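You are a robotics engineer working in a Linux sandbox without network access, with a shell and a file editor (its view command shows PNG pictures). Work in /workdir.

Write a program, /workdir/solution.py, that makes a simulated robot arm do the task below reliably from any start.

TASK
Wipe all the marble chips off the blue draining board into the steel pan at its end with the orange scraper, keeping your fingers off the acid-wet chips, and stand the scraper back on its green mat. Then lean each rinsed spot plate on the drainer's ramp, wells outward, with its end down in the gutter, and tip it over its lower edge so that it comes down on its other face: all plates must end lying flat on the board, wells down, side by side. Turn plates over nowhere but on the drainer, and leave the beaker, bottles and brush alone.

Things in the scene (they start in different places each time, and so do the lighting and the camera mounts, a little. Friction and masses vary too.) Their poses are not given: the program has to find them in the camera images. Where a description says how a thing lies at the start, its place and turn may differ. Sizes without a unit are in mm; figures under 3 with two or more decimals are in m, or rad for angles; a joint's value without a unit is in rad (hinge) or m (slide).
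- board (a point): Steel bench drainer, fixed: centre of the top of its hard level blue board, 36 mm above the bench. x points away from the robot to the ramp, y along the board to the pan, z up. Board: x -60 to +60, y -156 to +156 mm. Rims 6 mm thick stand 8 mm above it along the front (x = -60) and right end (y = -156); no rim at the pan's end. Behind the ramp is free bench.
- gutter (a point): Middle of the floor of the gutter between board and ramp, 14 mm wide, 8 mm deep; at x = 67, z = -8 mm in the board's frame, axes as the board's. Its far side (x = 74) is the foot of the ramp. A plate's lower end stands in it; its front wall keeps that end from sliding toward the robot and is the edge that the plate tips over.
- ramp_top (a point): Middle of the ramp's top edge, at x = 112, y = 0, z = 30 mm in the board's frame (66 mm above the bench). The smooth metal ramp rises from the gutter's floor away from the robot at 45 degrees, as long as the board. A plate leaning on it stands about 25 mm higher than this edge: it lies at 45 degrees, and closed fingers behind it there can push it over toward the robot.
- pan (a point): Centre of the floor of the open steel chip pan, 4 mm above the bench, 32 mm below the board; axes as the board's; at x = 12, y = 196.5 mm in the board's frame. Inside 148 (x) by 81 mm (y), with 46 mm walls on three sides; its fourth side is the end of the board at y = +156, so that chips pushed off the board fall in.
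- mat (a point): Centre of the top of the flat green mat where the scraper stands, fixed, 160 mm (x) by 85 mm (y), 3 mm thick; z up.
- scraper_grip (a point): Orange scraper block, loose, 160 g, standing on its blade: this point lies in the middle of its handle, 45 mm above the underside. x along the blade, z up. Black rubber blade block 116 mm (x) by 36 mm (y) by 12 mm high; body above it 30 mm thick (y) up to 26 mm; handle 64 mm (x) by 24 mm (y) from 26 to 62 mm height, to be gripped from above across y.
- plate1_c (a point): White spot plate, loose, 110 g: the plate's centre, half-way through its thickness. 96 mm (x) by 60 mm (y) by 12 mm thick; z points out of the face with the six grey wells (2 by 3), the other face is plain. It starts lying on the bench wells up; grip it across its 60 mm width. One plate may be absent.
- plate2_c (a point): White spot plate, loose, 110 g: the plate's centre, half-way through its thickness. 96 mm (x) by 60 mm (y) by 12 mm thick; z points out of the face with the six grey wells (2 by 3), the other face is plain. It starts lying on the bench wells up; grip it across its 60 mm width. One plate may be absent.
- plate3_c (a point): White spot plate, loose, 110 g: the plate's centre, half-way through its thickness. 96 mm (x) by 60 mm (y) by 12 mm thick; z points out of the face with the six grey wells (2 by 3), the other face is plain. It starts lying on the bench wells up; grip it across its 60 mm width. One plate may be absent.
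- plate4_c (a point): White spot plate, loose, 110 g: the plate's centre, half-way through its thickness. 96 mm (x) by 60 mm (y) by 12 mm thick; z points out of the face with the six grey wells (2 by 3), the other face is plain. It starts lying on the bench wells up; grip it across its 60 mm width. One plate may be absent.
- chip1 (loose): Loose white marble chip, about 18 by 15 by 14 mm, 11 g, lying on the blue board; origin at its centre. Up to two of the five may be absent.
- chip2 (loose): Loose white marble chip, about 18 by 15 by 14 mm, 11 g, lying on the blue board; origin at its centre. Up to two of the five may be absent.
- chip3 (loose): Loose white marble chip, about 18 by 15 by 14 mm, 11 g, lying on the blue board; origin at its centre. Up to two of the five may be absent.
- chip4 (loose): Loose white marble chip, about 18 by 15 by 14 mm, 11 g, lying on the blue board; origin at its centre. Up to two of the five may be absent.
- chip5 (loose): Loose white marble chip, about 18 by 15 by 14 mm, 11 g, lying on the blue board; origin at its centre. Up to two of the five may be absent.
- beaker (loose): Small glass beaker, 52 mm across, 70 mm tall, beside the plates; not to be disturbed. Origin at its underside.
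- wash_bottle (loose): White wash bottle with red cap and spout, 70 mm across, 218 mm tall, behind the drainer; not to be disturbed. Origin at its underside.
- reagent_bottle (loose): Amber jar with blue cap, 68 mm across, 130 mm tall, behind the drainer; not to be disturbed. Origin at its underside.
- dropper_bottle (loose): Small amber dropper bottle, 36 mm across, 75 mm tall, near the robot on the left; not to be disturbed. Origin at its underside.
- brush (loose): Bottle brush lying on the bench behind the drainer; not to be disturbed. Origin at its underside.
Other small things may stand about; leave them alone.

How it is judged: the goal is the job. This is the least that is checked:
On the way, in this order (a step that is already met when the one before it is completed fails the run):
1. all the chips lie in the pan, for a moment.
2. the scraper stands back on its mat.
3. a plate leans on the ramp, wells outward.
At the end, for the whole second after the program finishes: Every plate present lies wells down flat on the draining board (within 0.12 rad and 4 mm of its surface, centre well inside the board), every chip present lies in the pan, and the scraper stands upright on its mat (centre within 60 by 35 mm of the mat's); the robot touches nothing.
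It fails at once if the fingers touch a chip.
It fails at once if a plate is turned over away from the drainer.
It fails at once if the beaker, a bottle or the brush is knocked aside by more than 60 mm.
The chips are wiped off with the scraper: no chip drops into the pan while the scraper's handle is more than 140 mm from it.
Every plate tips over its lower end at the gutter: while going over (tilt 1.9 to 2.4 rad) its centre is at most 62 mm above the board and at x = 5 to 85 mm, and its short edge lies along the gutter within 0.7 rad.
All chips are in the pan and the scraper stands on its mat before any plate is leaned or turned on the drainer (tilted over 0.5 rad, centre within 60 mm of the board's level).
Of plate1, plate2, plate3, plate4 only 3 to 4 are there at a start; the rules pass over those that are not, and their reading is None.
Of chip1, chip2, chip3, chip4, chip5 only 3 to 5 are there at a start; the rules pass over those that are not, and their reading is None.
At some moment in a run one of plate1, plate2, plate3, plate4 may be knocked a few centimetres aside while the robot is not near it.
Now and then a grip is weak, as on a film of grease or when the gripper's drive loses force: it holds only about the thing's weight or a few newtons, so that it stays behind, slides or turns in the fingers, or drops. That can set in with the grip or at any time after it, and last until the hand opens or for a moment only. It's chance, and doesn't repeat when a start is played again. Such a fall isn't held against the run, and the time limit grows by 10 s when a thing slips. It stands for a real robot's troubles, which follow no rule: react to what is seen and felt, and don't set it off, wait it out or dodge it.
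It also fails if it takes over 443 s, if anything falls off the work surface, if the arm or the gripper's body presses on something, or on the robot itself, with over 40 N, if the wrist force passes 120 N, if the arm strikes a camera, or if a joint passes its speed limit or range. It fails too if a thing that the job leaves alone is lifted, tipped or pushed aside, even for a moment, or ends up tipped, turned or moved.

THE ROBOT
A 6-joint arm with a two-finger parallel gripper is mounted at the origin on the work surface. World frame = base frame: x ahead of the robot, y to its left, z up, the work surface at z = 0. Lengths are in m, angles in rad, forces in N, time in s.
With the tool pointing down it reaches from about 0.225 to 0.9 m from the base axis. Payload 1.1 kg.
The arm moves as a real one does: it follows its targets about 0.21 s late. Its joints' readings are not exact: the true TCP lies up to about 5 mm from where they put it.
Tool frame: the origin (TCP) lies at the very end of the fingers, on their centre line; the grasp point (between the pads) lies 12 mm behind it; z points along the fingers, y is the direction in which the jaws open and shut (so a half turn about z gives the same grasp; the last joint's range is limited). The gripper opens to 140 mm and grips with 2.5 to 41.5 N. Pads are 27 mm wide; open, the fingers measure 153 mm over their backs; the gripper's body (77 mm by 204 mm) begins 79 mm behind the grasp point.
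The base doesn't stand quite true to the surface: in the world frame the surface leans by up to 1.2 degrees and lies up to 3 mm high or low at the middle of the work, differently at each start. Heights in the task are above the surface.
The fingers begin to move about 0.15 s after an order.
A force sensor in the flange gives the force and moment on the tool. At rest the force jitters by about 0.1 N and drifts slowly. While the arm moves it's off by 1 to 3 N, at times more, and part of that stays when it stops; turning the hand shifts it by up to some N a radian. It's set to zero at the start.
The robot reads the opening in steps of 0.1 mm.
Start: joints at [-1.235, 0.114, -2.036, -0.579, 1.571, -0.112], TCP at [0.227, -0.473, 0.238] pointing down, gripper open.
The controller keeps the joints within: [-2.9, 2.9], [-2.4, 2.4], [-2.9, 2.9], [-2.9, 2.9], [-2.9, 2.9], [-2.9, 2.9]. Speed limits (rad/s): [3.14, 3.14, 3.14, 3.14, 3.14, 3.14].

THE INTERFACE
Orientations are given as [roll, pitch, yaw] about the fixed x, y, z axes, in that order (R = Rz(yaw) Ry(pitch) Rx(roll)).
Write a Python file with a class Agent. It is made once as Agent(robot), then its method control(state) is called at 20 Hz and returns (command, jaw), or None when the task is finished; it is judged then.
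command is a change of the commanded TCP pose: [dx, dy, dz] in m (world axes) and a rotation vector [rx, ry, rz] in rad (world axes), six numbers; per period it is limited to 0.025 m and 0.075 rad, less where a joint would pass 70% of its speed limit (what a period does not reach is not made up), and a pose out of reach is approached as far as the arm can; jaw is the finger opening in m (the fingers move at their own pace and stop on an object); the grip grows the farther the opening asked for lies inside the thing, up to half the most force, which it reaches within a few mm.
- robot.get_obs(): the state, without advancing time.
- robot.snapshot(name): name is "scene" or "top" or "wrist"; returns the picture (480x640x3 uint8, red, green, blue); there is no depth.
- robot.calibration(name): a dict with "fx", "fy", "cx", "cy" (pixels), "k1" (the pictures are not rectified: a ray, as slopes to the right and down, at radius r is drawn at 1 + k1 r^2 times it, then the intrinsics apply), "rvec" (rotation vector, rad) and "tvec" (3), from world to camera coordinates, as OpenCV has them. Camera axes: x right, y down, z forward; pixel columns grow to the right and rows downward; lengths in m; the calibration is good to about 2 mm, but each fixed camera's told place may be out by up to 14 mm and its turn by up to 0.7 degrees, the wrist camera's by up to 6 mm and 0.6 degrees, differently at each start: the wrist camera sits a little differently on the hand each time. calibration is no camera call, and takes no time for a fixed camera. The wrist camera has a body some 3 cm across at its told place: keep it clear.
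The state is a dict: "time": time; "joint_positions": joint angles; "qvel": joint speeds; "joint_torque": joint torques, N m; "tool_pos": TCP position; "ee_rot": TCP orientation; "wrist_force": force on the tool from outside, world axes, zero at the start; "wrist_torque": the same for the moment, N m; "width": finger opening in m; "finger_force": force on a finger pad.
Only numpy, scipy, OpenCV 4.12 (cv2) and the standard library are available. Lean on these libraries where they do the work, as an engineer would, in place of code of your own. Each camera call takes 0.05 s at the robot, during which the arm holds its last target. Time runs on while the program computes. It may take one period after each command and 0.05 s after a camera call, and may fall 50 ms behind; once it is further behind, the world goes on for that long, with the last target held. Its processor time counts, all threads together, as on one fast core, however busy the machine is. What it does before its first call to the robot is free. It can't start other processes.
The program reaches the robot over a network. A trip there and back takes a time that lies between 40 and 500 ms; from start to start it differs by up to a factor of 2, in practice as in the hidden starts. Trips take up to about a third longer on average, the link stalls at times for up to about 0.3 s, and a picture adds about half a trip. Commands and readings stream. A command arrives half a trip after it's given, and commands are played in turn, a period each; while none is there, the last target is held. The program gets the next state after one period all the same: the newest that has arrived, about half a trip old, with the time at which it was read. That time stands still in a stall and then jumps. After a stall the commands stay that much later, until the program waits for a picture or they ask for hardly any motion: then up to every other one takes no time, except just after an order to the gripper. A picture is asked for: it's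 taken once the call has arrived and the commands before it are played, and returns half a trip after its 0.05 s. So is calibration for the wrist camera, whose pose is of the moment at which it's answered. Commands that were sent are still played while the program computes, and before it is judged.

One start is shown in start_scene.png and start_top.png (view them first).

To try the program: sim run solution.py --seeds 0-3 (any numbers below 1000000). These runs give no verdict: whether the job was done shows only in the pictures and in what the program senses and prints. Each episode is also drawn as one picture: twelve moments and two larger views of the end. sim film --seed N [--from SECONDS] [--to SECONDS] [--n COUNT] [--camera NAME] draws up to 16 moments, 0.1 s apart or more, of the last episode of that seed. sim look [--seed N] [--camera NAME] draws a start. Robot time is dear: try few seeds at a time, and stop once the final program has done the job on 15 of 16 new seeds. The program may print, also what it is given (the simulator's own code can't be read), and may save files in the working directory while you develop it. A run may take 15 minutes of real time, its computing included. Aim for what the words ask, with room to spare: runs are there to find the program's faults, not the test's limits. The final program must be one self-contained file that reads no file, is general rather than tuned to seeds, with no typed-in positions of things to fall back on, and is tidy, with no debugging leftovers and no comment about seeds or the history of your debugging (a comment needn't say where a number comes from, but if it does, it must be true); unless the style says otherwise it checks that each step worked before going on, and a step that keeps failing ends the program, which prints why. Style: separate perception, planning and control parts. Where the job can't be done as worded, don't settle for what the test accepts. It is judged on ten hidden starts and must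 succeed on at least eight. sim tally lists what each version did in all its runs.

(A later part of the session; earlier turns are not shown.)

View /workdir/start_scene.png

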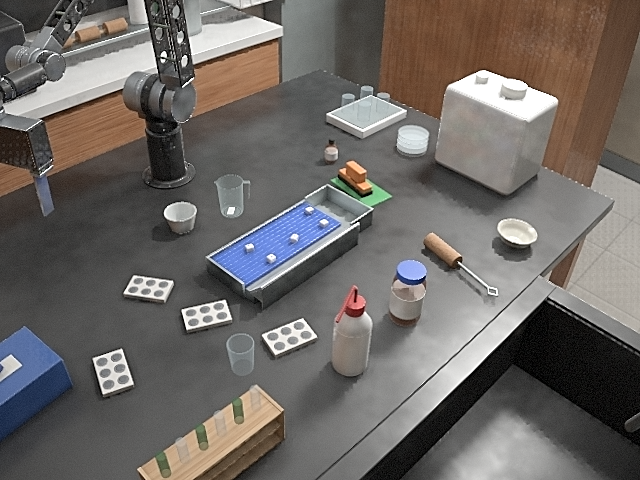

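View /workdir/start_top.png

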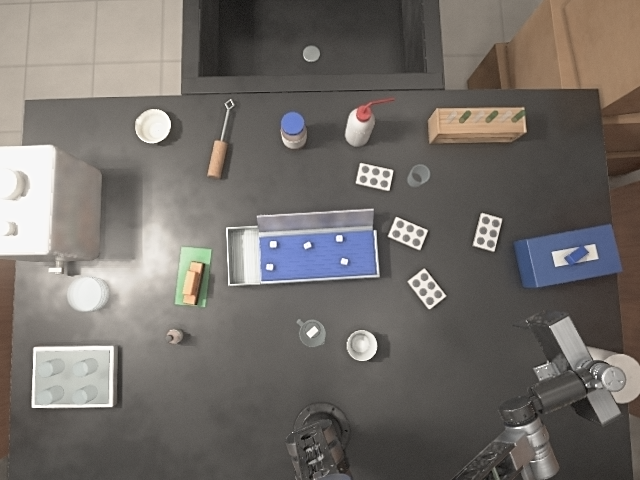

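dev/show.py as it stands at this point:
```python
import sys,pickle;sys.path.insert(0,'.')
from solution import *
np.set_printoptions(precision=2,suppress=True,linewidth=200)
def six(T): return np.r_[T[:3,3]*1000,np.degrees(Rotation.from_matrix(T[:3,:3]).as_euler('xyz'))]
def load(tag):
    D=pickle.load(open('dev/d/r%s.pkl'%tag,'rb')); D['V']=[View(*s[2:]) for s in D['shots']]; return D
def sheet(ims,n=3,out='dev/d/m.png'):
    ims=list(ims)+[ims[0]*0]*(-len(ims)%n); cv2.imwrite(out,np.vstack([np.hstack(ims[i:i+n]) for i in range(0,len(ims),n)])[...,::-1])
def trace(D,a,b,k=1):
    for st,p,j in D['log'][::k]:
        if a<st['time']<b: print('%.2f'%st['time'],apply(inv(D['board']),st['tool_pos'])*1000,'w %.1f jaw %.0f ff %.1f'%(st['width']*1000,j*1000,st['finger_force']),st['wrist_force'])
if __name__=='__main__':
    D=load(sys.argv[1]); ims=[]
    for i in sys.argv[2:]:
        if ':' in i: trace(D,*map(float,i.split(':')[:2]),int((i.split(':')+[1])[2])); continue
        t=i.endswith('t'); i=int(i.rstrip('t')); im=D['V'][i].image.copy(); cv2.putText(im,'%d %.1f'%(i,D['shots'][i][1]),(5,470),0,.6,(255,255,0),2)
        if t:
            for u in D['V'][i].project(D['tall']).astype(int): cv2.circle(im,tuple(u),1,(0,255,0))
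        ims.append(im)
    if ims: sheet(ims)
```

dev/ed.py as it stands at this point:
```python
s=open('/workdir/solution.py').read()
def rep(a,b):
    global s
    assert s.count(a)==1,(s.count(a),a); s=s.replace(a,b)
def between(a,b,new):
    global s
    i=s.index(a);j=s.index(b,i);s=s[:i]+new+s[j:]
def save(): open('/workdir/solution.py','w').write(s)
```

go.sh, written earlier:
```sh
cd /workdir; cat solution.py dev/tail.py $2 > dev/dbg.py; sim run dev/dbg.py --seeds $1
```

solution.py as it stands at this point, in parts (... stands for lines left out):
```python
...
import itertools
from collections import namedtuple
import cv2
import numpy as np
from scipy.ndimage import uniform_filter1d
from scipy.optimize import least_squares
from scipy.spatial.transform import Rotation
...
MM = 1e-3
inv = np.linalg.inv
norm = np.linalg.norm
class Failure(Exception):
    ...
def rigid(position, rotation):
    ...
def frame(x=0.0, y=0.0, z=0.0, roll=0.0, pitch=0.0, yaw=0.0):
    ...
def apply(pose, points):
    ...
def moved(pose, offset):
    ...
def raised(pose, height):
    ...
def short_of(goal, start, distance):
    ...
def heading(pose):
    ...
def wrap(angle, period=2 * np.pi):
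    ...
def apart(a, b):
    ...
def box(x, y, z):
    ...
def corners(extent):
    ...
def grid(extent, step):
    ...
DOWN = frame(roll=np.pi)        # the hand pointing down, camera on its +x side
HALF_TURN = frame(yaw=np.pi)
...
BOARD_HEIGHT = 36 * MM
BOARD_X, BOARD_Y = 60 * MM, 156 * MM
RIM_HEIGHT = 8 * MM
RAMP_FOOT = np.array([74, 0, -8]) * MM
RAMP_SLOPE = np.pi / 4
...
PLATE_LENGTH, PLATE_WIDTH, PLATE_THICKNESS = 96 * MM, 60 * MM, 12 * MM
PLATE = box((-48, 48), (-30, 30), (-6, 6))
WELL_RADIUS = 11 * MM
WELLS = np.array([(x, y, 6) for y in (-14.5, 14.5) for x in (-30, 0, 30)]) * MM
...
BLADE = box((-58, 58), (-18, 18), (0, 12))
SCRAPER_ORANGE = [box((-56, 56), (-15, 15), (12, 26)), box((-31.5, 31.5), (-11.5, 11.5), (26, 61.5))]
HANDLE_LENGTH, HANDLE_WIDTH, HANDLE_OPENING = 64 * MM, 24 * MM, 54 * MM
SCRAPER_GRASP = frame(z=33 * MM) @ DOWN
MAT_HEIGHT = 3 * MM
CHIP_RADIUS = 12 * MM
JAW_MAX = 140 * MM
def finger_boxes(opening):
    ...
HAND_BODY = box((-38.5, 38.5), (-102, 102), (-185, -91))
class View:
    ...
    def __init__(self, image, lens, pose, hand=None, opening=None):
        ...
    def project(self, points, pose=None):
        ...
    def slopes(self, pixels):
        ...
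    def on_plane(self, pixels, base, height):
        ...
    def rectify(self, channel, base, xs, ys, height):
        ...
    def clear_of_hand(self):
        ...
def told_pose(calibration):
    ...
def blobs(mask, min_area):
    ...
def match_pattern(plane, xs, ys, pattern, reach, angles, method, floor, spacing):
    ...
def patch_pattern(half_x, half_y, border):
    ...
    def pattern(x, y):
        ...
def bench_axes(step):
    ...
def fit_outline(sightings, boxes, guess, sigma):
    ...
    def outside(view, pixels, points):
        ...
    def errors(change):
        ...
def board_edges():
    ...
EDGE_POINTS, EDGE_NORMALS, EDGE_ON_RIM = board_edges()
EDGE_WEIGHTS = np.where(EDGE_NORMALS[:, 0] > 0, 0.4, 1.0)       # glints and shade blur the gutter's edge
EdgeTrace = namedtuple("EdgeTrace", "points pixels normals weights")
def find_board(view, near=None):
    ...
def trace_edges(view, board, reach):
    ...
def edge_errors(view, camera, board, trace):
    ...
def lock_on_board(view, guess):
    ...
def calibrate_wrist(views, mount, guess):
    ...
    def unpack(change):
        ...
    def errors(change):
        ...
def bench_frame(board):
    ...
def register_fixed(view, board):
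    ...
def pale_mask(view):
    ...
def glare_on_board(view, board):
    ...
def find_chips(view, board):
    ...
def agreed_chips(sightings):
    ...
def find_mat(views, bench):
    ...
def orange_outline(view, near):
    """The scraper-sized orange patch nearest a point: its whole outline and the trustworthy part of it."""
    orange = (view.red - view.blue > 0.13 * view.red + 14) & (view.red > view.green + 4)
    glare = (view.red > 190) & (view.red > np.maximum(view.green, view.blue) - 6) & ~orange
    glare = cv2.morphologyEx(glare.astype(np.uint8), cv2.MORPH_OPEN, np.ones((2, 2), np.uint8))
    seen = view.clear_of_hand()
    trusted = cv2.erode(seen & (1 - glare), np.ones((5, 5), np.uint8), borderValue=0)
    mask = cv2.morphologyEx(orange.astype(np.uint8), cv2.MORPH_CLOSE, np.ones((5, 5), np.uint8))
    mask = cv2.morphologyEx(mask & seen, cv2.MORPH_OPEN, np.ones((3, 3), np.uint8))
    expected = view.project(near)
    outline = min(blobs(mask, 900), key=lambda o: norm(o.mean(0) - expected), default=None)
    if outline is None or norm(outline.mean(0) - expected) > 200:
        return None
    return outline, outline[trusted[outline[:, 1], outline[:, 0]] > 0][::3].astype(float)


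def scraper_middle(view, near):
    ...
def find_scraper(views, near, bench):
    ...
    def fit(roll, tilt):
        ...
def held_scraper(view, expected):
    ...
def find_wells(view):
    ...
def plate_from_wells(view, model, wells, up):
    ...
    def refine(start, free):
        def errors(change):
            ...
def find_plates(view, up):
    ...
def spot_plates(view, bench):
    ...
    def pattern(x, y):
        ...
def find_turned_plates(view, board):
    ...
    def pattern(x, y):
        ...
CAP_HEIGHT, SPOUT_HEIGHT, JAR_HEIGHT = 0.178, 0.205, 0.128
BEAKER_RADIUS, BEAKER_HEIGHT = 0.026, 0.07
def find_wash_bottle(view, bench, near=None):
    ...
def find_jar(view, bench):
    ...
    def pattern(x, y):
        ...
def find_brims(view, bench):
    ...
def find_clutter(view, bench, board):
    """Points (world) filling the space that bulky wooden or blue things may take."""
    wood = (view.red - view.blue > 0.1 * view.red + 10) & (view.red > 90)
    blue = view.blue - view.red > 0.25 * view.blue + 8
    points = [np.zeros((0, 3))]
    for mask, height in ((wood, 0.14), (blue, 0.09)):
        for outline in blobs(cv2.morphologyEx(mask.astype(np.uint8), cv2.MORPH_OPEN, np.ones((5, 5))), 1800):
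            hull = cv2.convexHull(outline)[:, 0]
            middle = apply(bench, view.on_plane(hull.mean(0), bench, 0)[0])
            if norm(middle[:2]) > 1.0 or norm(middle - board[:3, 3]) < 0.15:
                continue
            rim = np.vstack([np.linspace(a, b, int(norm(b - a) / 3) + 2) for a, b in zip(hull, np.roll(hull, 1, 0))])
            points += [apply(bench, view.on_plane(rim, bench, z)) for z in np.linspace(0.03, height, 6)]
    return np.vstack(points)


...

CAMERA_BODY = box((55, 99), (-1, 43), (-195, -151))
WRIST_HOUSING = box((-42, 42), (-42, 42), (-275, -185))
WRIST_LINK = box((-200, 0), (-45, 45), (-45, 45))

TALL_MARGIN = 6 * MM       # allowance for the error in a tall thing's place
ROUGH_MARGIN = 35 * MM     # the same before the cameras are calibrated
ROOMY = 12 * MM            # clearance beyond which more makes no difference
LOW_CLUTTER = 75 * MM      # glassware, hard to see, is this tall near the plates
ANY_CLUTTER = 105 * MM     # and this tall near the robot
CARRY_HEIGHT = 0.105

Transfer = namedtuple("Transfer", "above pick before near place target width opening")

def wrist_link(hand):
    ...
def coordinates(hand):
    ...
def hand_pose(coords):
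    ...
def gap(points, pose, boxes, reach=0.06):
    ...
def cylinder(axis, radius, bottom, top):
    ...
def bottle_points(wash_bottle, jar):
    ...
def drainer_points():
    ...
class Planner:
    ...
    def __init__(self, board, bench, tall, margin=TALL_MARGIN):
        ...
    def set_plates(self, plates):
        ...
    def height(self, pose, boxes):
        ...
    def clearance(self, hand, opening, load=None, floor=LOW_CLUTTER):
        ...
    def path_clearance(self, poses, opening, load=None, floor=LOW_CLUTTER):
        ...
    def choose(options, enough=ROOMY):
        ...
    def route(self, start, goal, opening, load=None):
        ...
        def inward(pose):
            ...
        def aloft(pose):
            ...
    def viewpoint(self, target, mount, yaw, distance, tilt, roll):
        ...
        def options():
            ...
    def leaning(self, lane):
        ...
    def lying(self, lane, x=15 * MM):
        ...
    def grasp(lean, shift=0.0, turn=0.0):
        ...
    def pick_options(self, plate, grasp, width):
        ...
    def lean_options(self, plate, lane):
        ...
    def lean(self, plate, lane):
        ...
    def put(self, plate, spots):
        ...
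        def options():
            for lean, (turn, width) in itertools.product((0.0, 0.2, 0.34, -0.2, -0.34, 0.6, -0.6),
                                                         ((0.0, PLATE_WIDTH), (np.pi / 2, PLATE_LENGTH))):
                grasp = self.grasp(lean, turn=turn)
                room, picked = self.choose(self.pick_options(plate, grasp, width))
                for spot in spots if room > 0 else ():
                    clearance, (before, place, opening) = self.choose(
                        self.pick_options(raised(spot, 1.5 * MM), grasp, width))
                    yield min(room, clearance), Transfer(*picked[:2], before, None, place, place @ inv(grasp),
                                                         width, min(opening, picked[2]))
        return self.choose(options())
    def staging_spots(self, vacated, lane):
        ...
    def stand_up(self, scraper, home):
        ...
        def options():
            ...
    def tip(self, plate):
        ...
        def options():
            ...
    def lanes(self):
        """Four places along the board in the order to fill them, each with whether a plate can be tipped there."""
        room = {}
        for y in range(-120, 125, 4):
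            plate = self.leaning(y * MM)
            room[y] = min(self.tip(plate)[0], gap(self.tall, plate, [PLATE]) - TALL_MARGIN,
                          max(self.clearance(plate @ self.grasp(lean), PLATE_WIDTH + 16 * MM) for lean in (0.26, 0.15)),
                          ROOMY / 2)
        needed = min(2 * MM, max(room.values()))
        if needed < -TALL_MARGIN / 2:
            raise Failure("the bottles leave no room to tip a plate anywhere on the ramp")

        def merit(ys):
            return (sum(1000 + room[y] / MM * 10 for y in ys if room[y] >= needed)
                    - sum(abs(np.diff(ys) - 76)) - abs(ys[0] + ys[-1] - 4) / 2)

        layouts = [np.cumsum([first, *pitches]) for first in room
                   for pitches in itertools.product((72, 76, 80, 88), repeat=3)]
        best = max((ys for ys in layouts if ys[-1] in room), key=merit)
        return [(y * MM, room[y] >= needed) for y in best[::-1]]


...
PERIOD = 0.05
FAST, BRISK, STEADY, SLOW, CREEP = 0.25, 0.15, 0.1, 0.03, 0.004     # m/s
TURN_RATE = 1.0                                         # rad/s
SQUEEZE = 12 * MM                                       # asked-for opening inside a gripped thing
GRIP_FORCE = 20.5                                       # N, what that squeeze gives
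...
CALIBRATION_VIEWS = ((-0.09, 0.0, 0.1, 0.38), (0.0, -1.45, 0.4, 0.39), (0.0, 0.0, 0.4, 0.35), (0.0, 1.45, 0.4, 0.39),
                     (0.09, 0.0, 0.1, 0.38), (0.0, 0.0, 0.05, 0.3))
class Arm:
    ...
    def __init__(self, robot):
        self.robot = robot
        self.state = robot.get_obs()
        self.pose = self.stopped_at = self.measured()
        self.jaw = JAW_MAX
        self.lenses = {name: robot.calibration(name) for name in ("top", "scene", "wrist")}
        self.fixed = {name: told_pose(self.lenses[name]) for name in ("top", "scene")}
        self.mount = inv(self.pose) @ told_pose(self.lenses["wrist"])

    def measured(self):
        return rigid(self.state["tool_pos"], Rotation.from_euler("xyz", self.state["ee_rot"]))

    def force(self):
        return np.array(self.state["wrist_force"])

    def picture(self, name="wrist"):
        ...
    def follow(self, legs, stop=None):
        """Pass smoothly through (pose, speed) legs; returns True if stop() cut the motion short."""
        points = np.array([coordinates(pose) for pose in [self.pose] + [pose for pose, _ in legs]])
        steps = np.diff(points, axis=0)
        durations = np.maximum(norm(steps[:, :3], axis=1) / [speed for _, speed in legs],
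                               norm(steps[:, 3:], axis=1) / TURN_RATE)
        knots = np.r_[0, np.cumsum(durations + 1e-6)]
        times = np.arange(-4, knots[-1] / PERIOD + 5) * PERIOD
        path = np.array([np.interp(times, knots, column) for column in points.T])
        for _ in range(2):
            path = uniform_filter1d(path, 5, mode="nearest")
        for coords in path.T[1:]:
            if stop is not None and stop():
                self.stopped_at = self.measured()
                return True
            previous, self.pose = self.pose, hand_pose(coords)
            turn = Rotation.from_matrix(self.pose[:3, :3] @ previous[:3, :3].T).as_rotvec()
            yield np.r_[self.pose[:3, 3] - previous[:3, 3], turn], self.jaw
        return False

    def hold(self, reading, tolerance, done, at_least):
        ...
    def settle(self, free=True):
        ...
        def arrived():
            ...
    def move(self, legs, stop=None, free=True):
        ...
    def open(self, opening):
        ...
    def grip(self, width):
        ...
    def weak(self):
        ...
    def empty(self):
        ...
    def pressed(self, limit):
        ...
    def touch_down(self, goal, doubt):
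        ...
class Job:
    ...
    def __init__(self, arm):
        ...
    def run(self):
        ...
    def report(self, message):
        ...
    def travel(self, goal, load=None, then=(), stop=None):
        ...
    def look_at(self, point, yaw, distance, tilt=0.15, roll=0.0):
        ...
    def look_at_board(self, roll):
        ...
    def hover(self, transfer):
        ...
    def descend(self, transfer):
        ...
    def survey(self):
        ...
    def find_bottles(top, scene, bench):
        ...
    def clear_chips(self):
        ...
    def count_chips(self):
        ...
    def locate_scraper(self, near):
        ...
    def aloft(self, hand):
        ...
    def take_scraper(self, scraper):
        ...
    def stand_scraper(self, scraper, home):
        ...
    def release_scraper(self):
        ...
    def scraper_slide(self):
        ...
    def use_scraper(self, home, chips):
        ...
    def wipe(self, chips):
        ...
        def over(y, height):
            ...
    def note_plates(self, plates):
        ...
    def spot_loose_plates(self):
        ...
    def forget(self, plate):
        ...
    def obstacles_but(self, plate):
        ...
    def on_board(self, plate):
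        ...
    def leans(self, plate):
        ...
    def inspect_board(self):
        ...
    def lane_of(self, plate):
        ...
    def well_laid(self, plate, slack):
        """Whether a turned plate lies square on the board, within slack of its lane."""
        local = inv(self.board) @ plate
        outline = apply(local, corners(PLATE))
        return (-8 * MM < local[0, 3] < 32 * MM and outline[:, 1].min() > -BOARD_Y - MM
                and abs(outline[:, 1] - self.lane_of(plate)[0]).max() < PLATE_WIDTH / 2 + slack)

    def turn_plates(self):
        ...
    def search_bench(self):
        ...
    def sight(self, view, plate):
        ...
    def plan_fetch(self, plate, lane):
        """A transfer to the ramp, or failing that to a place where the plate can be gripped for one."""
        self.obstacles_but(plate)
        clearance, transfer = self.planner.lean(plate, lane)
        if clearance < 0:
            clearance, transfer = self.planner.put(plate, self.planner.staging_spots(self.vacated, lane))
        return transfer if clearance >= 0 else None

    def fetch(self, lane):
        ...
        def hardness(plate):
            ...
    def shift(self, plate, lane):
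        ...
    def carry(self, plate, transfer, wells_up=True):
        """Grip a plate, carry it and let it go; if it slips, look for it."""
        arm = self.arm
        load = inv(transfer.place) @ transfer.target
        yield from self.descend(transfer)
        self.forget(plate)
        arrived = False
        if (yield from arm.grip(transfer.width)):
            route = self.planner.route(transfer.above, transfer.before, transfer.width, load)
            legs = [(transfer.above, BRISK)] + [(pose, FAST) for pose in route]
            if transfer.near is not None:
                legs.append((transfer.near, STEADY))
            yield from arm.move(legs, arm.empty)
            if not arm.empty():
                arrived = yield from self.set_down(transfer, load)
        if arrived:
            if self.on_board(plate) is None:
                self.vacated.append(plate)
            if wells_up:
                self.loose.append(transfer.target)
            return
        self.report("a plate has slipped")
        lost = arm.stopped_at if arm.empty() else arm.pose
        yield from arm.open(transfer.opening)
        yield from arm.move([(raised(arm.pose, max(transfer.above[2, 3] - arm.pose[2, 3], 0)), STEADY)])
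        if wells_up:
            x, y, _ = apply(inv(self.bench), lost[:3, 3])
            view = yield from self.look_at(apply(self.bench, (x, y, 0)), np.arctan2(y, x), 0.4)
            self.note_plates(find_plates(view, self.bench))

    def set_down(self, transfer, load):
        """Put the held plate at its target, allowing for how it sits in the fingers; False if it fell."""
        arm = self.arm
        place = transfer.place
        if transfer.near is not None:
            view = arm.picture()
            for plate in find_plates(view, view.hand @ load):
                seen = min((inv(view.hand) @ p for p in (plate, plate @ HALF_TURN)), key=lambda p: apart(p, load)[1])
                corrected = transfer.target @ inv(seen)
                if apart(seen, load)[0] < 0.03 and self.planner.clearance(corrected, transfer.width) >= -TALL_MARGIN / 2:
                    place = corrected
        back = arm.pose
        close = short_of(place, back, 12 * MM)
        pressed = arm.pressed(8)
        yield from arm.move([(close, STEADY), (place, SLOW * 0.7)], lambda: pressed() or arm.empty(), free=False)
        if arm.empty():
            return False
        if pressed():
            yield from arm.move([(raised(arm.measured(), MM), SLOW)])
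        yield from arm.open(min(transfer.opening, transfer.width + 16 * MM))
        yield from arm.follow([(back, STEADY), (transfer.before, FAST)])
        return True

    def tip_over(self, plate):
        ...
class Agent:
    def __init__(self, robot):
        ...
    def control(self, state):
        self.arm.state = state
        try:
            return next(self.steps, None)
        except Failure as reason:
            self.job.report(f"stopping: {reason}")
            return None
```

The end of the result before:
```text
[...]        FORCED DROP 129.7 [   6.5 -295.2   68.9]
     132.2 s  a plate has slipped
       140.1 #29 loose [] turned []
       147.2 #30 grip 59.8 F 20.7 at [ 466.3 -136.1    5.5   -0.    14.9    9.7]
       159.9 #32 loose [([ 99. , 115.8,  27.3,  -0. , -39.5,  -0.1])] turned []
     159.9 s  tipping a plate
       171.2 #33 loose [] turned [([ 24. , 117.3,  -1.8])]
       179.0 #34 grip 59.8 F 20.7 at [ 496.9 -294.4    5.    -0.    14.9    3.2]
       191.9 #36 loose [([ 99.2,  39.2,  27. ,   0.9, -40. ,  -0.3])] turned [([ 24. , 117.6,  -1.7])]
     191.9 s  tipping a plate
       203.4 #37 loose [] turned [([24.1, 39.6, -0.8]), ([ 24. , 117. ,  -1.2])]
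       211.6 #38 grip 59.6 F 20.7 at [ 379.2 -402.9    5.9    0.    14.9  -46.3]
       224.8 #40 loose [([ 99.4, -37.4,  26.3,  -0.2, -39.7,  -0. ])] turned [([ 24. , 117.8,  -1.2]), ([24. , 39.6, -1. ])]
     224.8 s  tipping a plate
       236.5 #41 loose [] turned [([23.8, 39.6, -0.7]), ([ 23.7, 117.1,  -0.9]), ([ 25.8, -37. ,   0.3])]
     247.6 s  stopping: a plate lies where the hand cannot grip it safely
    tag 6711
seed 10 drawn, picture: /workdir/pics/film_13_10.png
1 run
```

```bash
cd /workdir; python3 - <<'E'
import sys;sys.path.insert(0,'dev')
from show import *
A=load('6712');C=load('2072');F=load('6711')
def tall(D,i):
    im=D['V'][i].image.copy()
    for u in D['V'][i].project(D['tall']).astype(int): cv2.circle(im,tuple(u),1,(0,255,0))
    return im
sheet([A['V'][i].image for i in(14,15,16)]+[C['V'][i].image for i in(14,15,16)]+[F['V'][41].image,tall(F,42),tall(F,24)])
trace(A,44.5,49,3); trace(F,77,89,5)
E
```

View /workdir/dev/d/m.png

```text
44.54 [  3.09 196.45  81.49] w 24.0 jaw 12 ff 20.6 [ 1.01  1.07 -1.46]
44.69 [  5.78 160.4   74.25] w 24.0 jaw 12 ff 20.6 [-0.04 -0.45 -2.29]
44.83 [  6.49 126.23  67.43] w 24.0 jaw 12 ff 20.6 [ 0.54 -0.52 -1.54]
44.99 [ 6.25 87.36 62.3 ] w 24.0 jaw 12 ff 20.6 [-0.09  0.6  -1.45]
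45.15 [ 6.45 48.08 61.31] w 24.0 jaw 12 ff 20.6 [ 1.85  0.05 -1.91]
45.30 [ 6.77 10.7  61.37] w 27.4 jaw 12 ff 0.0 [ 1.3  -0.75 -0.13]
45.43 [  7.06 -22.75  61.66] w 29.8 jaw 12 ff 0.0 [ 0.31 -0.3  -0.23]
45.59 [  6.45 -62.15  61.95] w 30.0 jaw 12 ff 0.0 [0.28 1.1  0.44]
45.73 [  6.5  -94.84  62.22] w 15.3 jaw 12 ff 0.0 [1.14 0.74 0.48]
45.90 [   6.13 -129.65   62.18] w 12.1 jaw 12 ff 0.0 [1.09 0.54 0.45]
46.05 [   5.91 -144.02   61.7 ] w 12.0 jaw 12 ff 0.0 [ 0.61  0.36 -0.  ]
46.20 [   5.87 -148.02   61.22] w 12.0 jaw 12 ff 0.0 [1.01 0.25 0.26]
46.34 [   5.96 -148.93   61.07] w 12.0 jaw 12 ff 0.0 [ 0.78  0.46 -0.28]
46.49 [   5.99 -149.31   60.99] w 12.0 jaw 12 ff 0.0 [ 0.49  0.74 -0.18]
46.62 [   5.99 -149.54   60.97] w 12.0 jaw 12 ff 0.0 [ 0.75  0.64 -0.23]
46.79 [   5.97 -149.7    60.96] w 12.0 jaw 12 ff 0.0 [ 0.66  0.32 -0.48]
46.92 [   5.97 -149.77   60.96] w 12.0 jaw 12 ff 0.0 [ 0.58  0.37 -0.28]
47.09 [   5.98 -149.79   60.96] w 12.0 jaw 12 ff 0.0 [ 0.65  0.28 -0.74]
47.24 [   5.96 -149.8    60.94] w 12.0 jaw 12 ff 0.0 [ 0.84  0.36 -0.47]
47.40 [   5.97 -149.81   60.95] w 12.0 jaw 54 ff 0.0 [ 0.68  0.4  -0.29]
47.54 [   5.96 -149.8    60.95] w 12.0 jaw 54 ff 0.0 [ 0.63  0.47 -0.36]
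47.68 [   5.97 -149.81   60.96] w 12.0 jaw 54 ff 0.0 [ 0.77  0.4  -0.3 ]
47.84 [   5.97 -149.81   60.95] w 23.9 jaw 54 ff 0.0 [ 0.73  0.3  -0.33]
47.99 [   5.96 -149.8    60.94] w 50.7 jaw 54 ff 0.0 [ 0.54  0.31 -0.33]
48.15 [   5.97 -149.81   60.95] w 53.9 jaw 54 ff 0.0 [ 0.74  0.31 -0.39]
48.30 [   5.96 -149.8    60.95] w 54.0 jaw 54 ff 0.0 [ 0.76  0.51 -0.44]
48.44 [   5.96 -149.81   60.95] w 54.0 jaw 54 ff 0.0 [ 0.82  0.41 -0.57]
48.60 [   5.97 -149.8    60.96] w 54.0 jaw 54 ff 0.0 [ 0.62  0.34 -0.38]
48.75 [   5.5  -149.63   61.32] w 54.0 jaw 54 ff 0.0 [ 1.02  0.18 -0.39]
48.89 [   5.41 -149.66   68.23] w 54.0 jaw 54 ff 0.0 [ 0.61  0.66 -0.58]
77.17 [   5.97 -156.6    45.48] w 23.9 jaw 12 ff 20.8 [ 0.78 -2.4  -1.56]
77.45 [   5.94 -156.6    45.42] w 23.9 jaw 12 ff 20.7 [ 0.7  -2.23 -1.66]
77.69 [   5.98 -156.6    45.03] w 23.9 jaw 12 ff 20.7 [ 0.76 -2.14 -1.71]
77.95 [   5.96 -156.61   44.08] w 23.9 jaw 12 ff 20.8 [ 0.91 -2.4  -1.27]
78.20 [   5.99 -156.62   43.1 ] w 23.9 jaw 12 ff 20.7 [ 0.21 -2.56 -1.58]
78.44 [   5.99 -156.62   42.13] w 23.9 jaw 12 ff 20.8 [ 0.29 -2.25 -1.76]
78.69 [   6.02 -156.62   41.17] w 23.9 jaw 12 ff 20.7 [ 0.4  -2.17 -1.87]
78.95 [   6.04 -156.62   40.15] w 23.9 jaw 12 ff 20.8 [ 0.92 -2.65 -1.68]
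79.20 [   6.47 -156.63   39.64] w 23.9 jaw 12 ff 20.7 [ 0.01 -2.56  1.77]
79.45 [   6.86 -156.64   38.76] w 23.9 jaw 12 ff 20.8 [ 0.87 -2.36  1.76]
79.67 [   6.53 -156.64   37.58] w 23.9 jaw 12 ff 20.8 [ 1.03 -2.31  2.35]
79.95 [   6.19 -156.62   36.78] w 23.9 jaw 12 ff 20.8 [ 1.13 -2.3   2.09]
80.20 [   6.18 -156.62   36.74] w 23.9 jaw 12 ff 20.7 [ 1.01 -2.27  2.3 ]
80.45 [   6.14 -156.63   36.7 ] w 23.9 jaw 12 ff 20.7 [ 1.21 -2.55  2.21]
80.69 [   6.14 -156.63   36.7 ] w 23.9 jaw 12 ff 20.8 [ 1.29 -2.46  2.4 ]
80.95 [   5.38 -156.58   36.72] w 23.9 jaw 12 ff 20.8 [ 1.54 -2.51 -0.46]
81.20 [   4.9  -156.4    37.27] w 23.9 jaw 12 ff 20.8 [ 1.11 -2.62 -1.97]
81.45 [   5.03 -156.41   37.63] w 23.9 jaw 12 ff 20.8 [ 1.1  -2.29 -1.68]
81.70 [   5.7  -156.45   38.07] w 23.9 jaw 12 ff 20.8 [ 1.16 -2.44 -1.82]
81.93 [   5.88 -156.46   38.19] w 23.9 jaw 12 ff 20.7 [ 0.89 -2.56 -1.62]
82.20 [   5.95 -156.46   38.23] w 23.9 jaw 12 ff 20.7 [ 1.01 -2.62 -1.77]
82.45 [   5.99 -156.28   38.26] w 23.9 jaw 12 ff 20.7 [ 0.41 -2.27 -1.68]
82.67 [   6.22 -151.54   38.58] w 23.9 jaw 12 ff 20.8 [ 0.56 -2.75 -1.39]
82.92 [   6.41 -139.81   38.91] w 23.9 jaw 12 ff 20.8 [ 0.63 -2.32 -1.66]
83.20 [   6.2  -134.66   38.45] w 23.9 jaw 12 ff 20.8 [ 0.77 -2.92 -1.59]
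83.45 [   6.19 -134.24   38.38] w 23.9 jaw 12 ff 20.8 [ 0.7  -2.56 -1.71]
83.69 [   6.17 -134.12   38.36] w 23.9 jaw 12 ff 20.7 [ 0.64 -2.78 -1.78]
83.94 [   6.16 -134.09   38.35] w 23.9 jaw 12 ff 20.7 [ 0.46 -2.67 -1.63]
84.18 [   6.03 -134.     37.98] w 23.9 jaw 12 ff 20.8 [ 0.43 -2.4  -1.66]
84.42 [   6.14 -133.85   37.61] w 23.9 jaw 12 ff 20.7 [ 0.42 -2.51 -1.67]
84.67 [   6.31 -133.83   37.66] w 23.9 jaw 12 ff 20.8 [ 0.65 -2.32 -1.68]
84.95 [   6.04 -133.83   37.49] w 23.9 jaw 12 ff 20.8 [ 0.83 -2.57 -1.19]
85.20 [   5.91 -133.83   37.42] w 23.9 jaw 12 ff 20.8 [ 0.72 -2.57 -1.52]
85.43 [   5.97 -133.82   37.45] w 23.9 jaw 12 ff 20.7 [ 0.6  -2.3  -1.25]
85.68 [   5.92 -133.82   36.88] w 23.9 jaw 12 ff 20.7 [ 0.6  -2.44 -1.56]
85.95 [   5.93 -133.83   35.88] w 23.9 jaw 12 ff 20.8 [ 0.53 -2.26 -1.84]
86.19 [   5.95 -133.83   34.94] w 23.9 jaw 12 ff 20.8 [ 0.55 -2.38 -1.31]
86.42 [   5.96 -133.84   34.04] w 23.9 jaw 12 ff 20.8 [ 0.84 -2.4  -1.3 ]
86.68 [   5.99 -133.84   32.98] w 23.9 jaw 12 ff 20.8 [ 0.65 -2.05 -1.41]
86.94 [   5.99 -133.85   31.95] w 23.9 jaw 12 ff 20.7 [ 0.44 -1.98 -1.28]
87.20 [   6.   -133.85   30.9 ] w 23.9 jaw 12 ff 20.7 [ 0.85 -2.79 -0.87]
87.44 [   6.03 -133.85   29.94] w 23.9 jaw 12 ff 20.8 [ 1.1  -2.54 -0.87]
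87.69 [   6.07 -133.86   28.97] w 23.9 jaw 12 ff 20.8 [ 0.74 -2.98 -1.11]
87.95 [   6.55 -133.89   28.71] w 23.9 jaw 12 ff 20.7 [ 0.1  -3.22  2.74]
88.19 [   6.58 -133.88   28.44] w 23.9 jaw 12 ff 20.8 [ 1.03 -3.35  2.8 ]
88.45 [   6.54 -133.89   28.3 ] w 23.9 jaw 12 ff 20.7 [ 0.81 -3.3   2.81]
88.70 [   6.52 -133.89   28.26] w 23.9 jaw 12 ff 20.8 [ 1.44 -3.51  2.88]
88.94 [   6.35 -133.88   28.17] w 23.9 jaw 12 ff 20.8 [ 1.89 -3.44  2.18]
```

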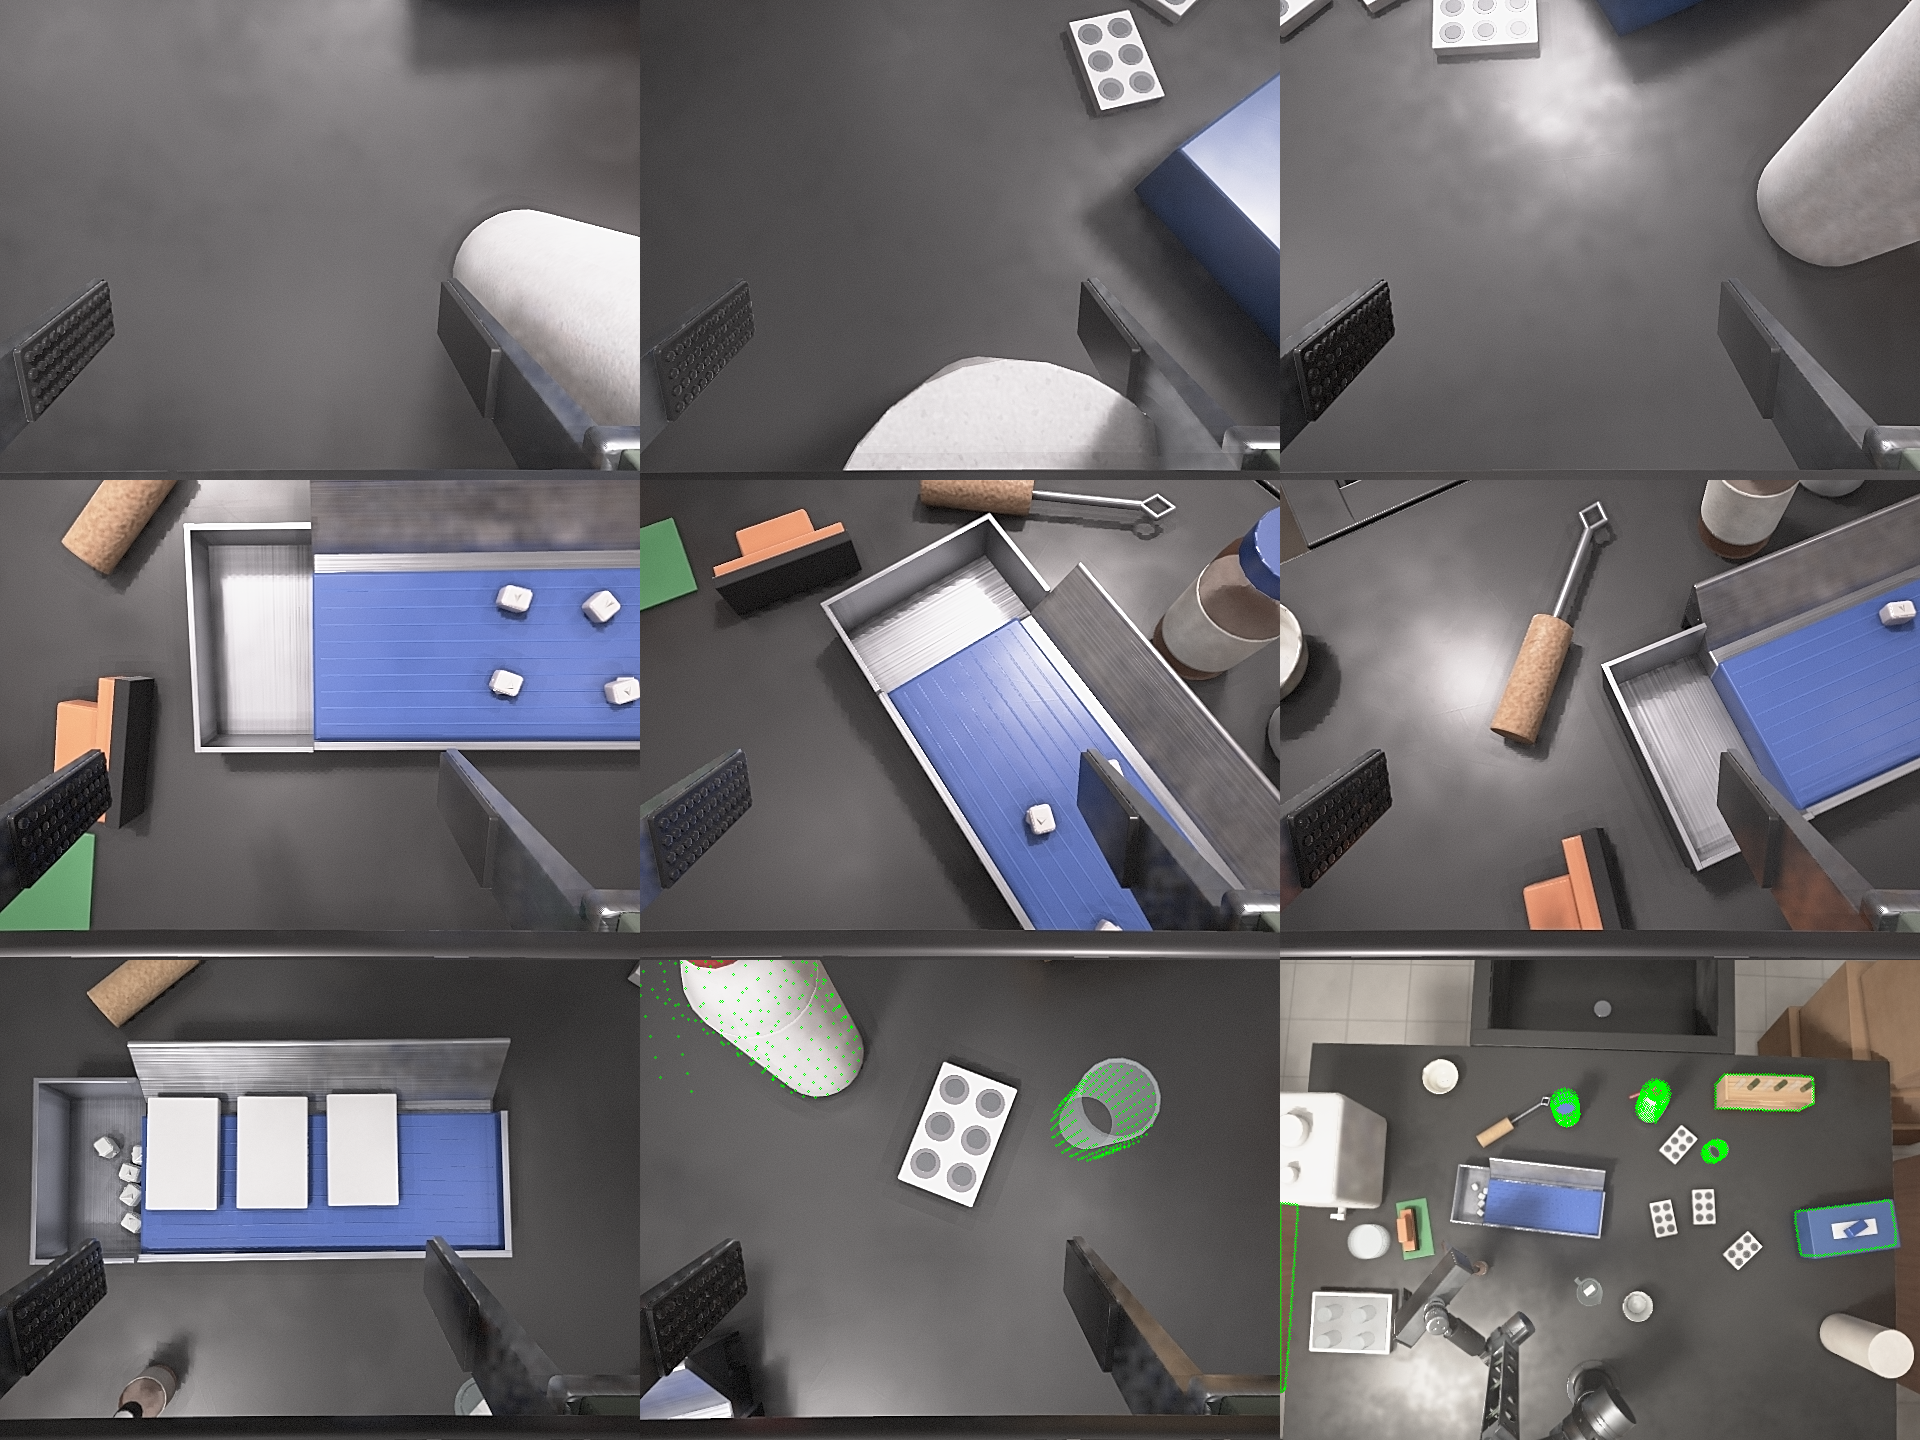

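```bash
cd /workdir; cat > dev/t5.py <<'E'
from show import *
D=load('6711');V=D['V'];B=D['board'];bench=bench_frame(B);P=Planner(B,bench,D['tall'])
p=find_plates(V[42],bench)[0];print(six(p));T=find_turned_plates(V[41],B);P.set_plates(T)
print(P.lean(p,-.112)[0])
vac=[bench@frame(.4969,-.2944,.006,yaw=.05)]
sp=P.staging_spots(vac,-.112);print(len(sp)); print(P.put(p,sp)[0])
for turn,w in((0,.06),(np.pi/2,.096)):
  for lean in (0,.2,.34,-.2,-.34): print(turn,lean,np.array([c for c,_ in P.pick_options(p,P.grasp(lean,turn=turn),w)])*1000)
t=apply(inv(p),D['tall']);t=t[norm(t[:,:2],axis=1)<.2]*1000;print(t[::25].round())
E
python3 dev/t5.py
```

```text
[ 672.28 -222.07    1.82    0.33   -0.85  139.77]
-0.016150968256193013
3
-inf
0 0 [  -18.5   -18.5   -18.5   -18.5 -1000.  -1000.  -1000.  -1000. ]
0 0.2 [  -18.5   -18.5   -18.5   -18.5 -1000.  -1000.  -1000.  -1000. ]
0 0.34 [  -18.5   -18.5   -18.5   -18.5 -1000.  -1000.  -1000.  -1000. ]
0 -0.2 [  -16.4   -16.4   -16.4   -16.4 -1000.  -1000.  -1000.  -1000. ]
0 -0.34 [  -12.37   -12.37   -12.37   -12.37 -1000.   -1000.   -1000.   -1000.  ]
1.5707963267948966 0 [-13.04 -13.04 -13.04 -13.04 -13.04 -13.04 -13.04 -13.04]
1.5707963267948966 0.2 [-25.61 -25.61 -25.61 -25.61 -13.04 -13.04 -13.04 -13.04]
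1.5707963267948966 0.34 [-30.88 -30.88 -30.88 -30.88 -13.04 -13.04 -13.04 -13.04]
1.5707963267948966 -0.2 [-13.04 -13.04 -13.04 -13.04  -7.79  -7.79  -7.79  -7.79]
1.5707963267948966 -0.34 [-13.04 -13.04 -13.04 -13.04 -30.88 -30.88 -30.88 -30.88]
[[ -45. -147.    6.]
 [ -38. -153.   22.]
 [ -30. -157.   38.]
 [ -21. -159.   54.]
 [ -12. -159.   70.]
 [  -3. -156.   86.]
 [   4. -151.  102.]
 [  11. -144.  118.]
 [  15. -136.  134.]
 [  17. -127.  151.]
 [   0. -121.  151.]
 [  -1. -116.  154.]
 [  -4. -112.  158.]
 [  -7. -109.  162.]
 [ -12. -106.  165.]
 [ -17. -105.  169.]
 [ -22. -106.  173.]
 [ -26. -107.  176.]
 [ -31. -110.  180.]
 [ -34. -114.  184.]
 [  13. -102.  201.]
 [-154.   33.   26.]
 [-165.   57.   48.]
 [-161.   62.   70.]
 [-137.   42.   92.]
 [-198.  -17.  114.]
 [-115.    4.  114.]
 [-141.   69.  136.]
 [ -57.   68.   -4.]
 [ -51.   65.    3.]
 [ -44.   64.   10.]
 [ -37.   64.   17.]
 [ -31.   66.   24.]
 [ -25.   70.   31.]
 [ -20.   75.   38.]
 [ -17.   81.   45.]
 [ -16.   87.   52.]
 [ -16.   94.   60.]]
```

```bash
cd /workdir/dev; python3 - <<'E'
from ed import *
import ed
rep('''            points += [apply(bench, view.on_plane(rim, bench, z)) for z in np.linspace(0.03, height, 6)]''','''            footprint = view.on_plane(rim, bench, 0)
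            points += [apply(bench, footprint + (0, 0, z)) for z in np.linspace(0.02, height, 7)]''')
rep('"""Points (world) filling the space that bulky wooden or blue things may take."""','"""Points (world) on walls round the bulky wooden and blue things."""')
rep('''            for lean, (turn, width) in itertools.product((0.0, 0.2, 0.34, -0.2, -0.34, 0.6, -0.6),
                                                         ((0.0, PLATE_WIDTH), (np.pi / 2, PLATE_LENGTH))):
                grasp = self.grasp(lean, turn=turn)
''','''            for shift, lean, (turn, width) in itertools.product(
                    (0, -14 * MM, 14 * MM), (0.0, 0.2, 0.34, -0.2, -0.34, 0.6, -0.6),
                    ((0.0, PLATE_WIDTH), (np.pi / 2, PLATE_LENGTH))):
                grasp = self.grasp(lean, shift, turn)
''')
rep("for spot in spots if room > 0 else ():","for spot in spots if room > TIGHTEST else ():")
rep("min(opening, picked[2]))\n        return self.choose(options())","min(opening, picked[2]))\n        return self.choose(options(), ROOMY / 2)")
rep('''        clearance, transfer = self.planner.lean(plate, lane)
        if clearance < 0:
            clearance, transfer = self.planner.put(plate, self.planner.staging_spots(self.vacated, lane))
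        return transfer if clearance >= 0 else None''','''        plan = self.planner.lean(plate, lane)
        if plan[0] < 0:
            staged = self.planner.put(plate, self.planner.staging_spots(self.vacated, lane))
            plan = max(plan, staged, key=lambda option: option[0])
        return plan[1] if plan[0] > TIGHTEST else None''')
ed.s=ed.s.replace("-TALL_MARGIN / 2","TIGHTEST")
rep("ROOMY = 12 * MM ","TIGHTEST = -TALL_MARGIN / 2     # clearance that is put up with when there is no better\nROOMY = 12 * MM ")
rep('''                self.stopped_at = self.measured()
''','')
rep("self.pose = self.stopped_at = self.measured()\n","self.pose = self.measured()         # as commanded\n        self.held_at = self.pose            # where the fingers last felt something\n")
rep('''    def measured(self):''','''    def update(self, state):
        self.state = state
        if state["finger_force"] > 1:
            self.held_at = self.measured()

    def measured(self):''')
rep("        self.arm.state = state\n","        self.arm.update(state)\n")
rep("lost = arm.stopped_at if arm.empty() else arm.pose","lost = arm.held_at")
ed.s=ed.s.replace("stopped_at","held_at")
rep("norm(outline.mean(0) - expected) > 200","norm(outline.mean(0) - expected) > 260")
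rep("local[0, 3] < 32 * MM","local[0, 3] < 33 * MM")
save()
E
cd ..; for i in 1 2 3; do cat solution.py dev/tail.py dev/f$i.py > dev/dbg$i.py; done
(sim run dev/dbg1.py --seeds 14 > dev/o1.txt 2>&1 & sim run dev/dbg2.py --seeds 21 > dev/o2.txt 2>&1 &  bash dev/go.sh 10 > dev/o3.txt 2>&1 & wait); cat dev/o[123].txt | sed 's/array//g'
```

```text
seed 14: ran (305.49 s, 3.88 s of it while the program computed)
  peaks (forces smoothed over 0.04 s; joint_speed as a share of its limit): {'wrist_N': 19.3, 'joint_speed': 0.57}
  printed:
       23.6 #8 board [486.2  56.9  32.9  -0.5   0.    4.8] mount [-2.5 -6.8  0.9 -0.5  0.2  0.3] lanes [(116, True), (40, True), (-36, True), (-112, True)]
       32.1 #11 chips [([18., 20.]), ([ -0., 113.]), ([ 25., -29.]), ([-19., -46.]), ([  32., -116.])] rolls [0.0, 0.33, -0.33]
       38.2 #13 scraper [416.2 445.1   5.8   0.    0.    1.2]
       42.5 #13 grip 24.0 F 20.6 at [416.1 445.2  38.8   0.1   0.    1.2]
      42.5 s  wiping 5 chips
       FORCED DROP 44.8 [ 6.  -1.5 61. ]
      46.9 s  the scraper has slipped out
       54.4 #15 scraper [498.4  52.8  56.9  76.8  -1.3  10.9]
       62.5 #18 chips [([19., 24.]), ([ -0., 113.]), ([  32., -116.])] rolls [0.0, -0.33, 0.33]
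      62.5 s  standing the fallen scraper up
       68.8 #18 grip 63.9 F 20.7 at [506.2  11.5  66.7  -1.6 -34.9 101.8]
       82.0 #18 touch [-37.8 387.1  12.8]
       90.9 #20 scraper [414.7 442.3   4.9  -0.    0.    0.4]
       100.1 #25 chips [([19., 22.]), ([ -0., 111.]), ([-20., -54.]), ([ 29., -53.]), ([  32., -118.])] rolls [0.0, -0.33, 0.33]
       104.9 #25 grip 23.9 F 20.6 at [414.7 442.3  37.9   0.   -0.    0.4]
     104.9 s  wiping 5 chips
       slide 22.5
     109.6 s  the scraper has slid in the fingers
       slide 5.8
       120.2 #27 touch [-36.9 393.5   1.7]
       127.9 #29 scraper [416.5 444.9   5.6   0.    0.    0.9]
       137.2 #34 chips [([19., 22.]), ([ -1., 111.]), ([-20., -54.]), ([ 29., -53.]), ([  32., -118.])] rolls [0.0, -0.33, 0.33]
       142.0 #34 grip 23.9 F 20.6 at [416.5 444.9  38.6   0.   -0.    0.9]
     142.0 s  wiping 5 chips
       slide 10.0
       152.4 #35 touch [   6.7 -152.4   43.6]
       160.6 #35 touch [   6.7 -133.9   35.6]
       slide 5.5
       177.6 #36 touch [-36.7 393.4   2.4]
       185.2 #38 scraper [416.9 444.7   5.7  -0.    0.    0.9]
       189.5 #41 chips [] rolls [0.0, -0.33, 0.33]
     189.5 s  the chips are in the pan and the scraper is on its mat
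     189.5 s  3 plates on the bench
       190.8 #42 loose [] turned []
       197.4 #43 grip 59.8 F 20.7 at [ 519.1 -277.1    5.9    0.    14.9   29.4]
       FORCED DROP 198.9 [   9.8 -163.6   71.1]
     201.1 s  a plate has slipped
       208.4 #45 loose [([  18.1, -140.3,   15.6,    0. ,    0. , -179.7])] turned []
       215.5 #46 grip 59.6 F 20.8 at [514.8 -84.   49.4 -12.1  20.4   0.6]
       226.8 #48 loose [([ 98.7, 116.2,  27.9,   0.1, -40. ,  -0. ])] turned []
     226.8 s  tipping a plate
       238.2 #49 loose [] turned [([ 28.4, 115.8,   0.1])]
       245.4 #50 grip 59.8 F 20.7 at [ 508.7 -392.1    6.2    0.    14.9  -71.1]
       257.6 #52 loose [([ 98.6,  39.9,  27.8,  -0.1, -40.1,  -0.1])] turned [([ 28.2, 115.6,  -0. ])]
     257.6 s  tipping a plate
       268.8 #53 loose [] turned [([27.3, 38.8,  0.2]), ([ 28.5, 115.6,  -0.1])]
       276.1 #54 grip 59.8 F 20.7 at [ 416.4 -459.6    4.9    0.    14.9   75.4]
       288.6 #56 loose [([ 98.7, -35.8,  27.4,   0.2, -40.1,  -0.2])] turned [([27.2, 38.6, -0.2]), ([ 28.4, 115.6,  -0.1])]
     288.6 s  tipping a plate
       300.0 #57 loose [] turned [([ 27.6, -36.2,   0.1]), ([27.2, 38.7, -0. ]), ([ 28.4, 115.7,   0.2])]
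     302.8 s  all 3 plates lie wells down on the board
    tag 6712
seed 14 drawn, picture: /workdir/pics/film_15_14.png
1 run
seed 21: ran (65.95 s, 2.88 s of it while the program computed)
  peaks (forces smoothed over 0.04 s; joint_speed as a share of its limit): {'wrist_N': 2.47, 'joint_speed': 0.44}
  printed:
       24.6 #8 board [573.7 -24.3  35.5  -0.6   1.2  -5.9] mount [-0.2 -1.9  1.6 -0.4 -0.3  0.3] lanes [(108, True), (32, True), (-44, True), (-120, True)]
       34.1 #11 chips [([-23., -60.]), ([42., 20.]), ([ 36., -40.]), ([-17.,  22.])] rolls [0.0, -0.33, 0.33]
       40.8 #13 scraper [408.1 392.9   4.2   0.    0.  -11.1]
       45.1 #13 grip 23.9 F 20.7 at [408.  392.9  37.1   0.    0.  -11.2]
      45.1 s  wiping 4 chips
       FORCED DROP 46.7 [-56.  250.   84.7]
      49.1 s  the scraper has slipped out
      64.1 s  stopping: the scraper is not to be found
    tag 2072
seed 21 drawn, picture: /workdir/pics/film_16_21.png
1 run
seed 10: ran (251.73 s, 3.23 s of it while the program computed)
  peaks (forces smoothed over 0.04 s; joint_speed as a share of its limit): {'wrist_N': 24.8, 'joint_speed': 0.57}
  printed:
       26.6 #8 board [484.4 147.3  38.1   0.2   0.9  -5.2] mount [ 3.  -4.9 -4.5 -0.2  0.2  0.7] lanes [(116, True), (40, True), (-36, True), (-112, True)]
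       35.5 #11 chips [([-23., 130.]), ([ 24., -75.]), ([  11., -122.]), ([28., 86.]), ([-0.,  5.])] rolls [0.0, 0.33, -0.33]
       42.0 #13 scraper [413.4 515.2   2.8   0.    0.    9.2]
       46.3 #13 grip 23.9 F 20.7 at [413.3 515.2  35.7   0.    0.    9.1]
      46.3 s  wiping 5 chips
       slide 5.9
       56.9 #14 touch [   7.1 -156.6   39.9]
       65.8 #14 touch [   7.3 -133.9   32. ]
       slide 3.9
       82.5 #15 touch [-102.4  360.7   -0.4]
       91.0 #17 scraper [414.3 515.7   3.2   0.    0.    8.7]
       95.8 #20 chips [] rolls [0.0, 0.33, -0.33]
      95.8 s  the chips are in the pan and the scraper is on its mat
      95.8 s  4 plates on the bench
       97.3 #21 loose [] turned []
       104.7 #22 grip 59.8 F 20.7 at [ 461.  -182.4    5.4    0.    14.9   12.1]
       117.3 #24 loose [([ 99.2, 116. ,  26.8,  -0.3, -39.4,   0. ])] turned []
     117.3 s  tipping a plate
       128.7 #25 loose [] turned [([ 28.7, 117.1,  -1.1])]
       136.4 #26 grip 59.8 F 20.7 at [ 496.8 -294.5    5.1    0.    14.9    3.2]
       149.1 #28 loose [([ 99.1,  39.2,  27.2,   0.8, -40. ,  -0.2])] turned [([ 28.6, 117.3,  -1. ])]
     149.1 s  tipping a plate
       160.6 #29 loose [] turned [([18.1, 41.6, -2.3]), ([ 28.7, 116.9,  -0.7])]
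       168.7 #30 grip 59.6 F 20.7 at [ 379.1 -402.8    6.     0.    14.9  -46.3]
       181.9 #32 loose [([ 99.5, -37.4,  26. ,  -0.1, -39.6,  -0.1])] turned [([18. , 41.6, -2.3]), ([ 28.7, 117.3,  -0.4])]
     181.9 s  tipping a plate
       193.7 #33 loose [] turned [([18. , 41.6, -2.3]), ([ 28.3, -37.1,   0.3]), ([ 28.9, 116.5,  -0.6])]
       202.3 #34 grip 95.8 F 20.7 at [ 672.1 -222.8    1.9   -0.     0.  -130.3]
       214.4 #35 loose [] turned [([18.1, 41.6, -2.3]), ([ 28.3, -37. ,   0.1]), ([ 28.8, 117.1,  -1.1])]
       221.4 #36 grip 59.8 F 20.7 at [ 461.7 -181.7    5.4    0.    14.9   12.2]
       233.9 #38 loose [([  99.4, -113.2,   26.1,   -0.4,  -39.2,    0.1])] turned [([18.1, 41.6, -2.3]), ([ 28.4, -37. ,   0.1]), ([ 28.8, 117.3,  -0.8])]
     233.9 s  tipping a plate
       245.8 #39 loose [] turned [([18. , 41.6, -2.2]), ([  23. , -113.9,    0. ]), ([ 28.4, -37.1,  -0.2]), ([ 28.8, 116.9,  -0.3])]
     248.8 s  all 4 plates lie wells down on the board
    tag 6711
seed 10 drawn, picture: /workdir/pics/film_17_10.png
1 run
```

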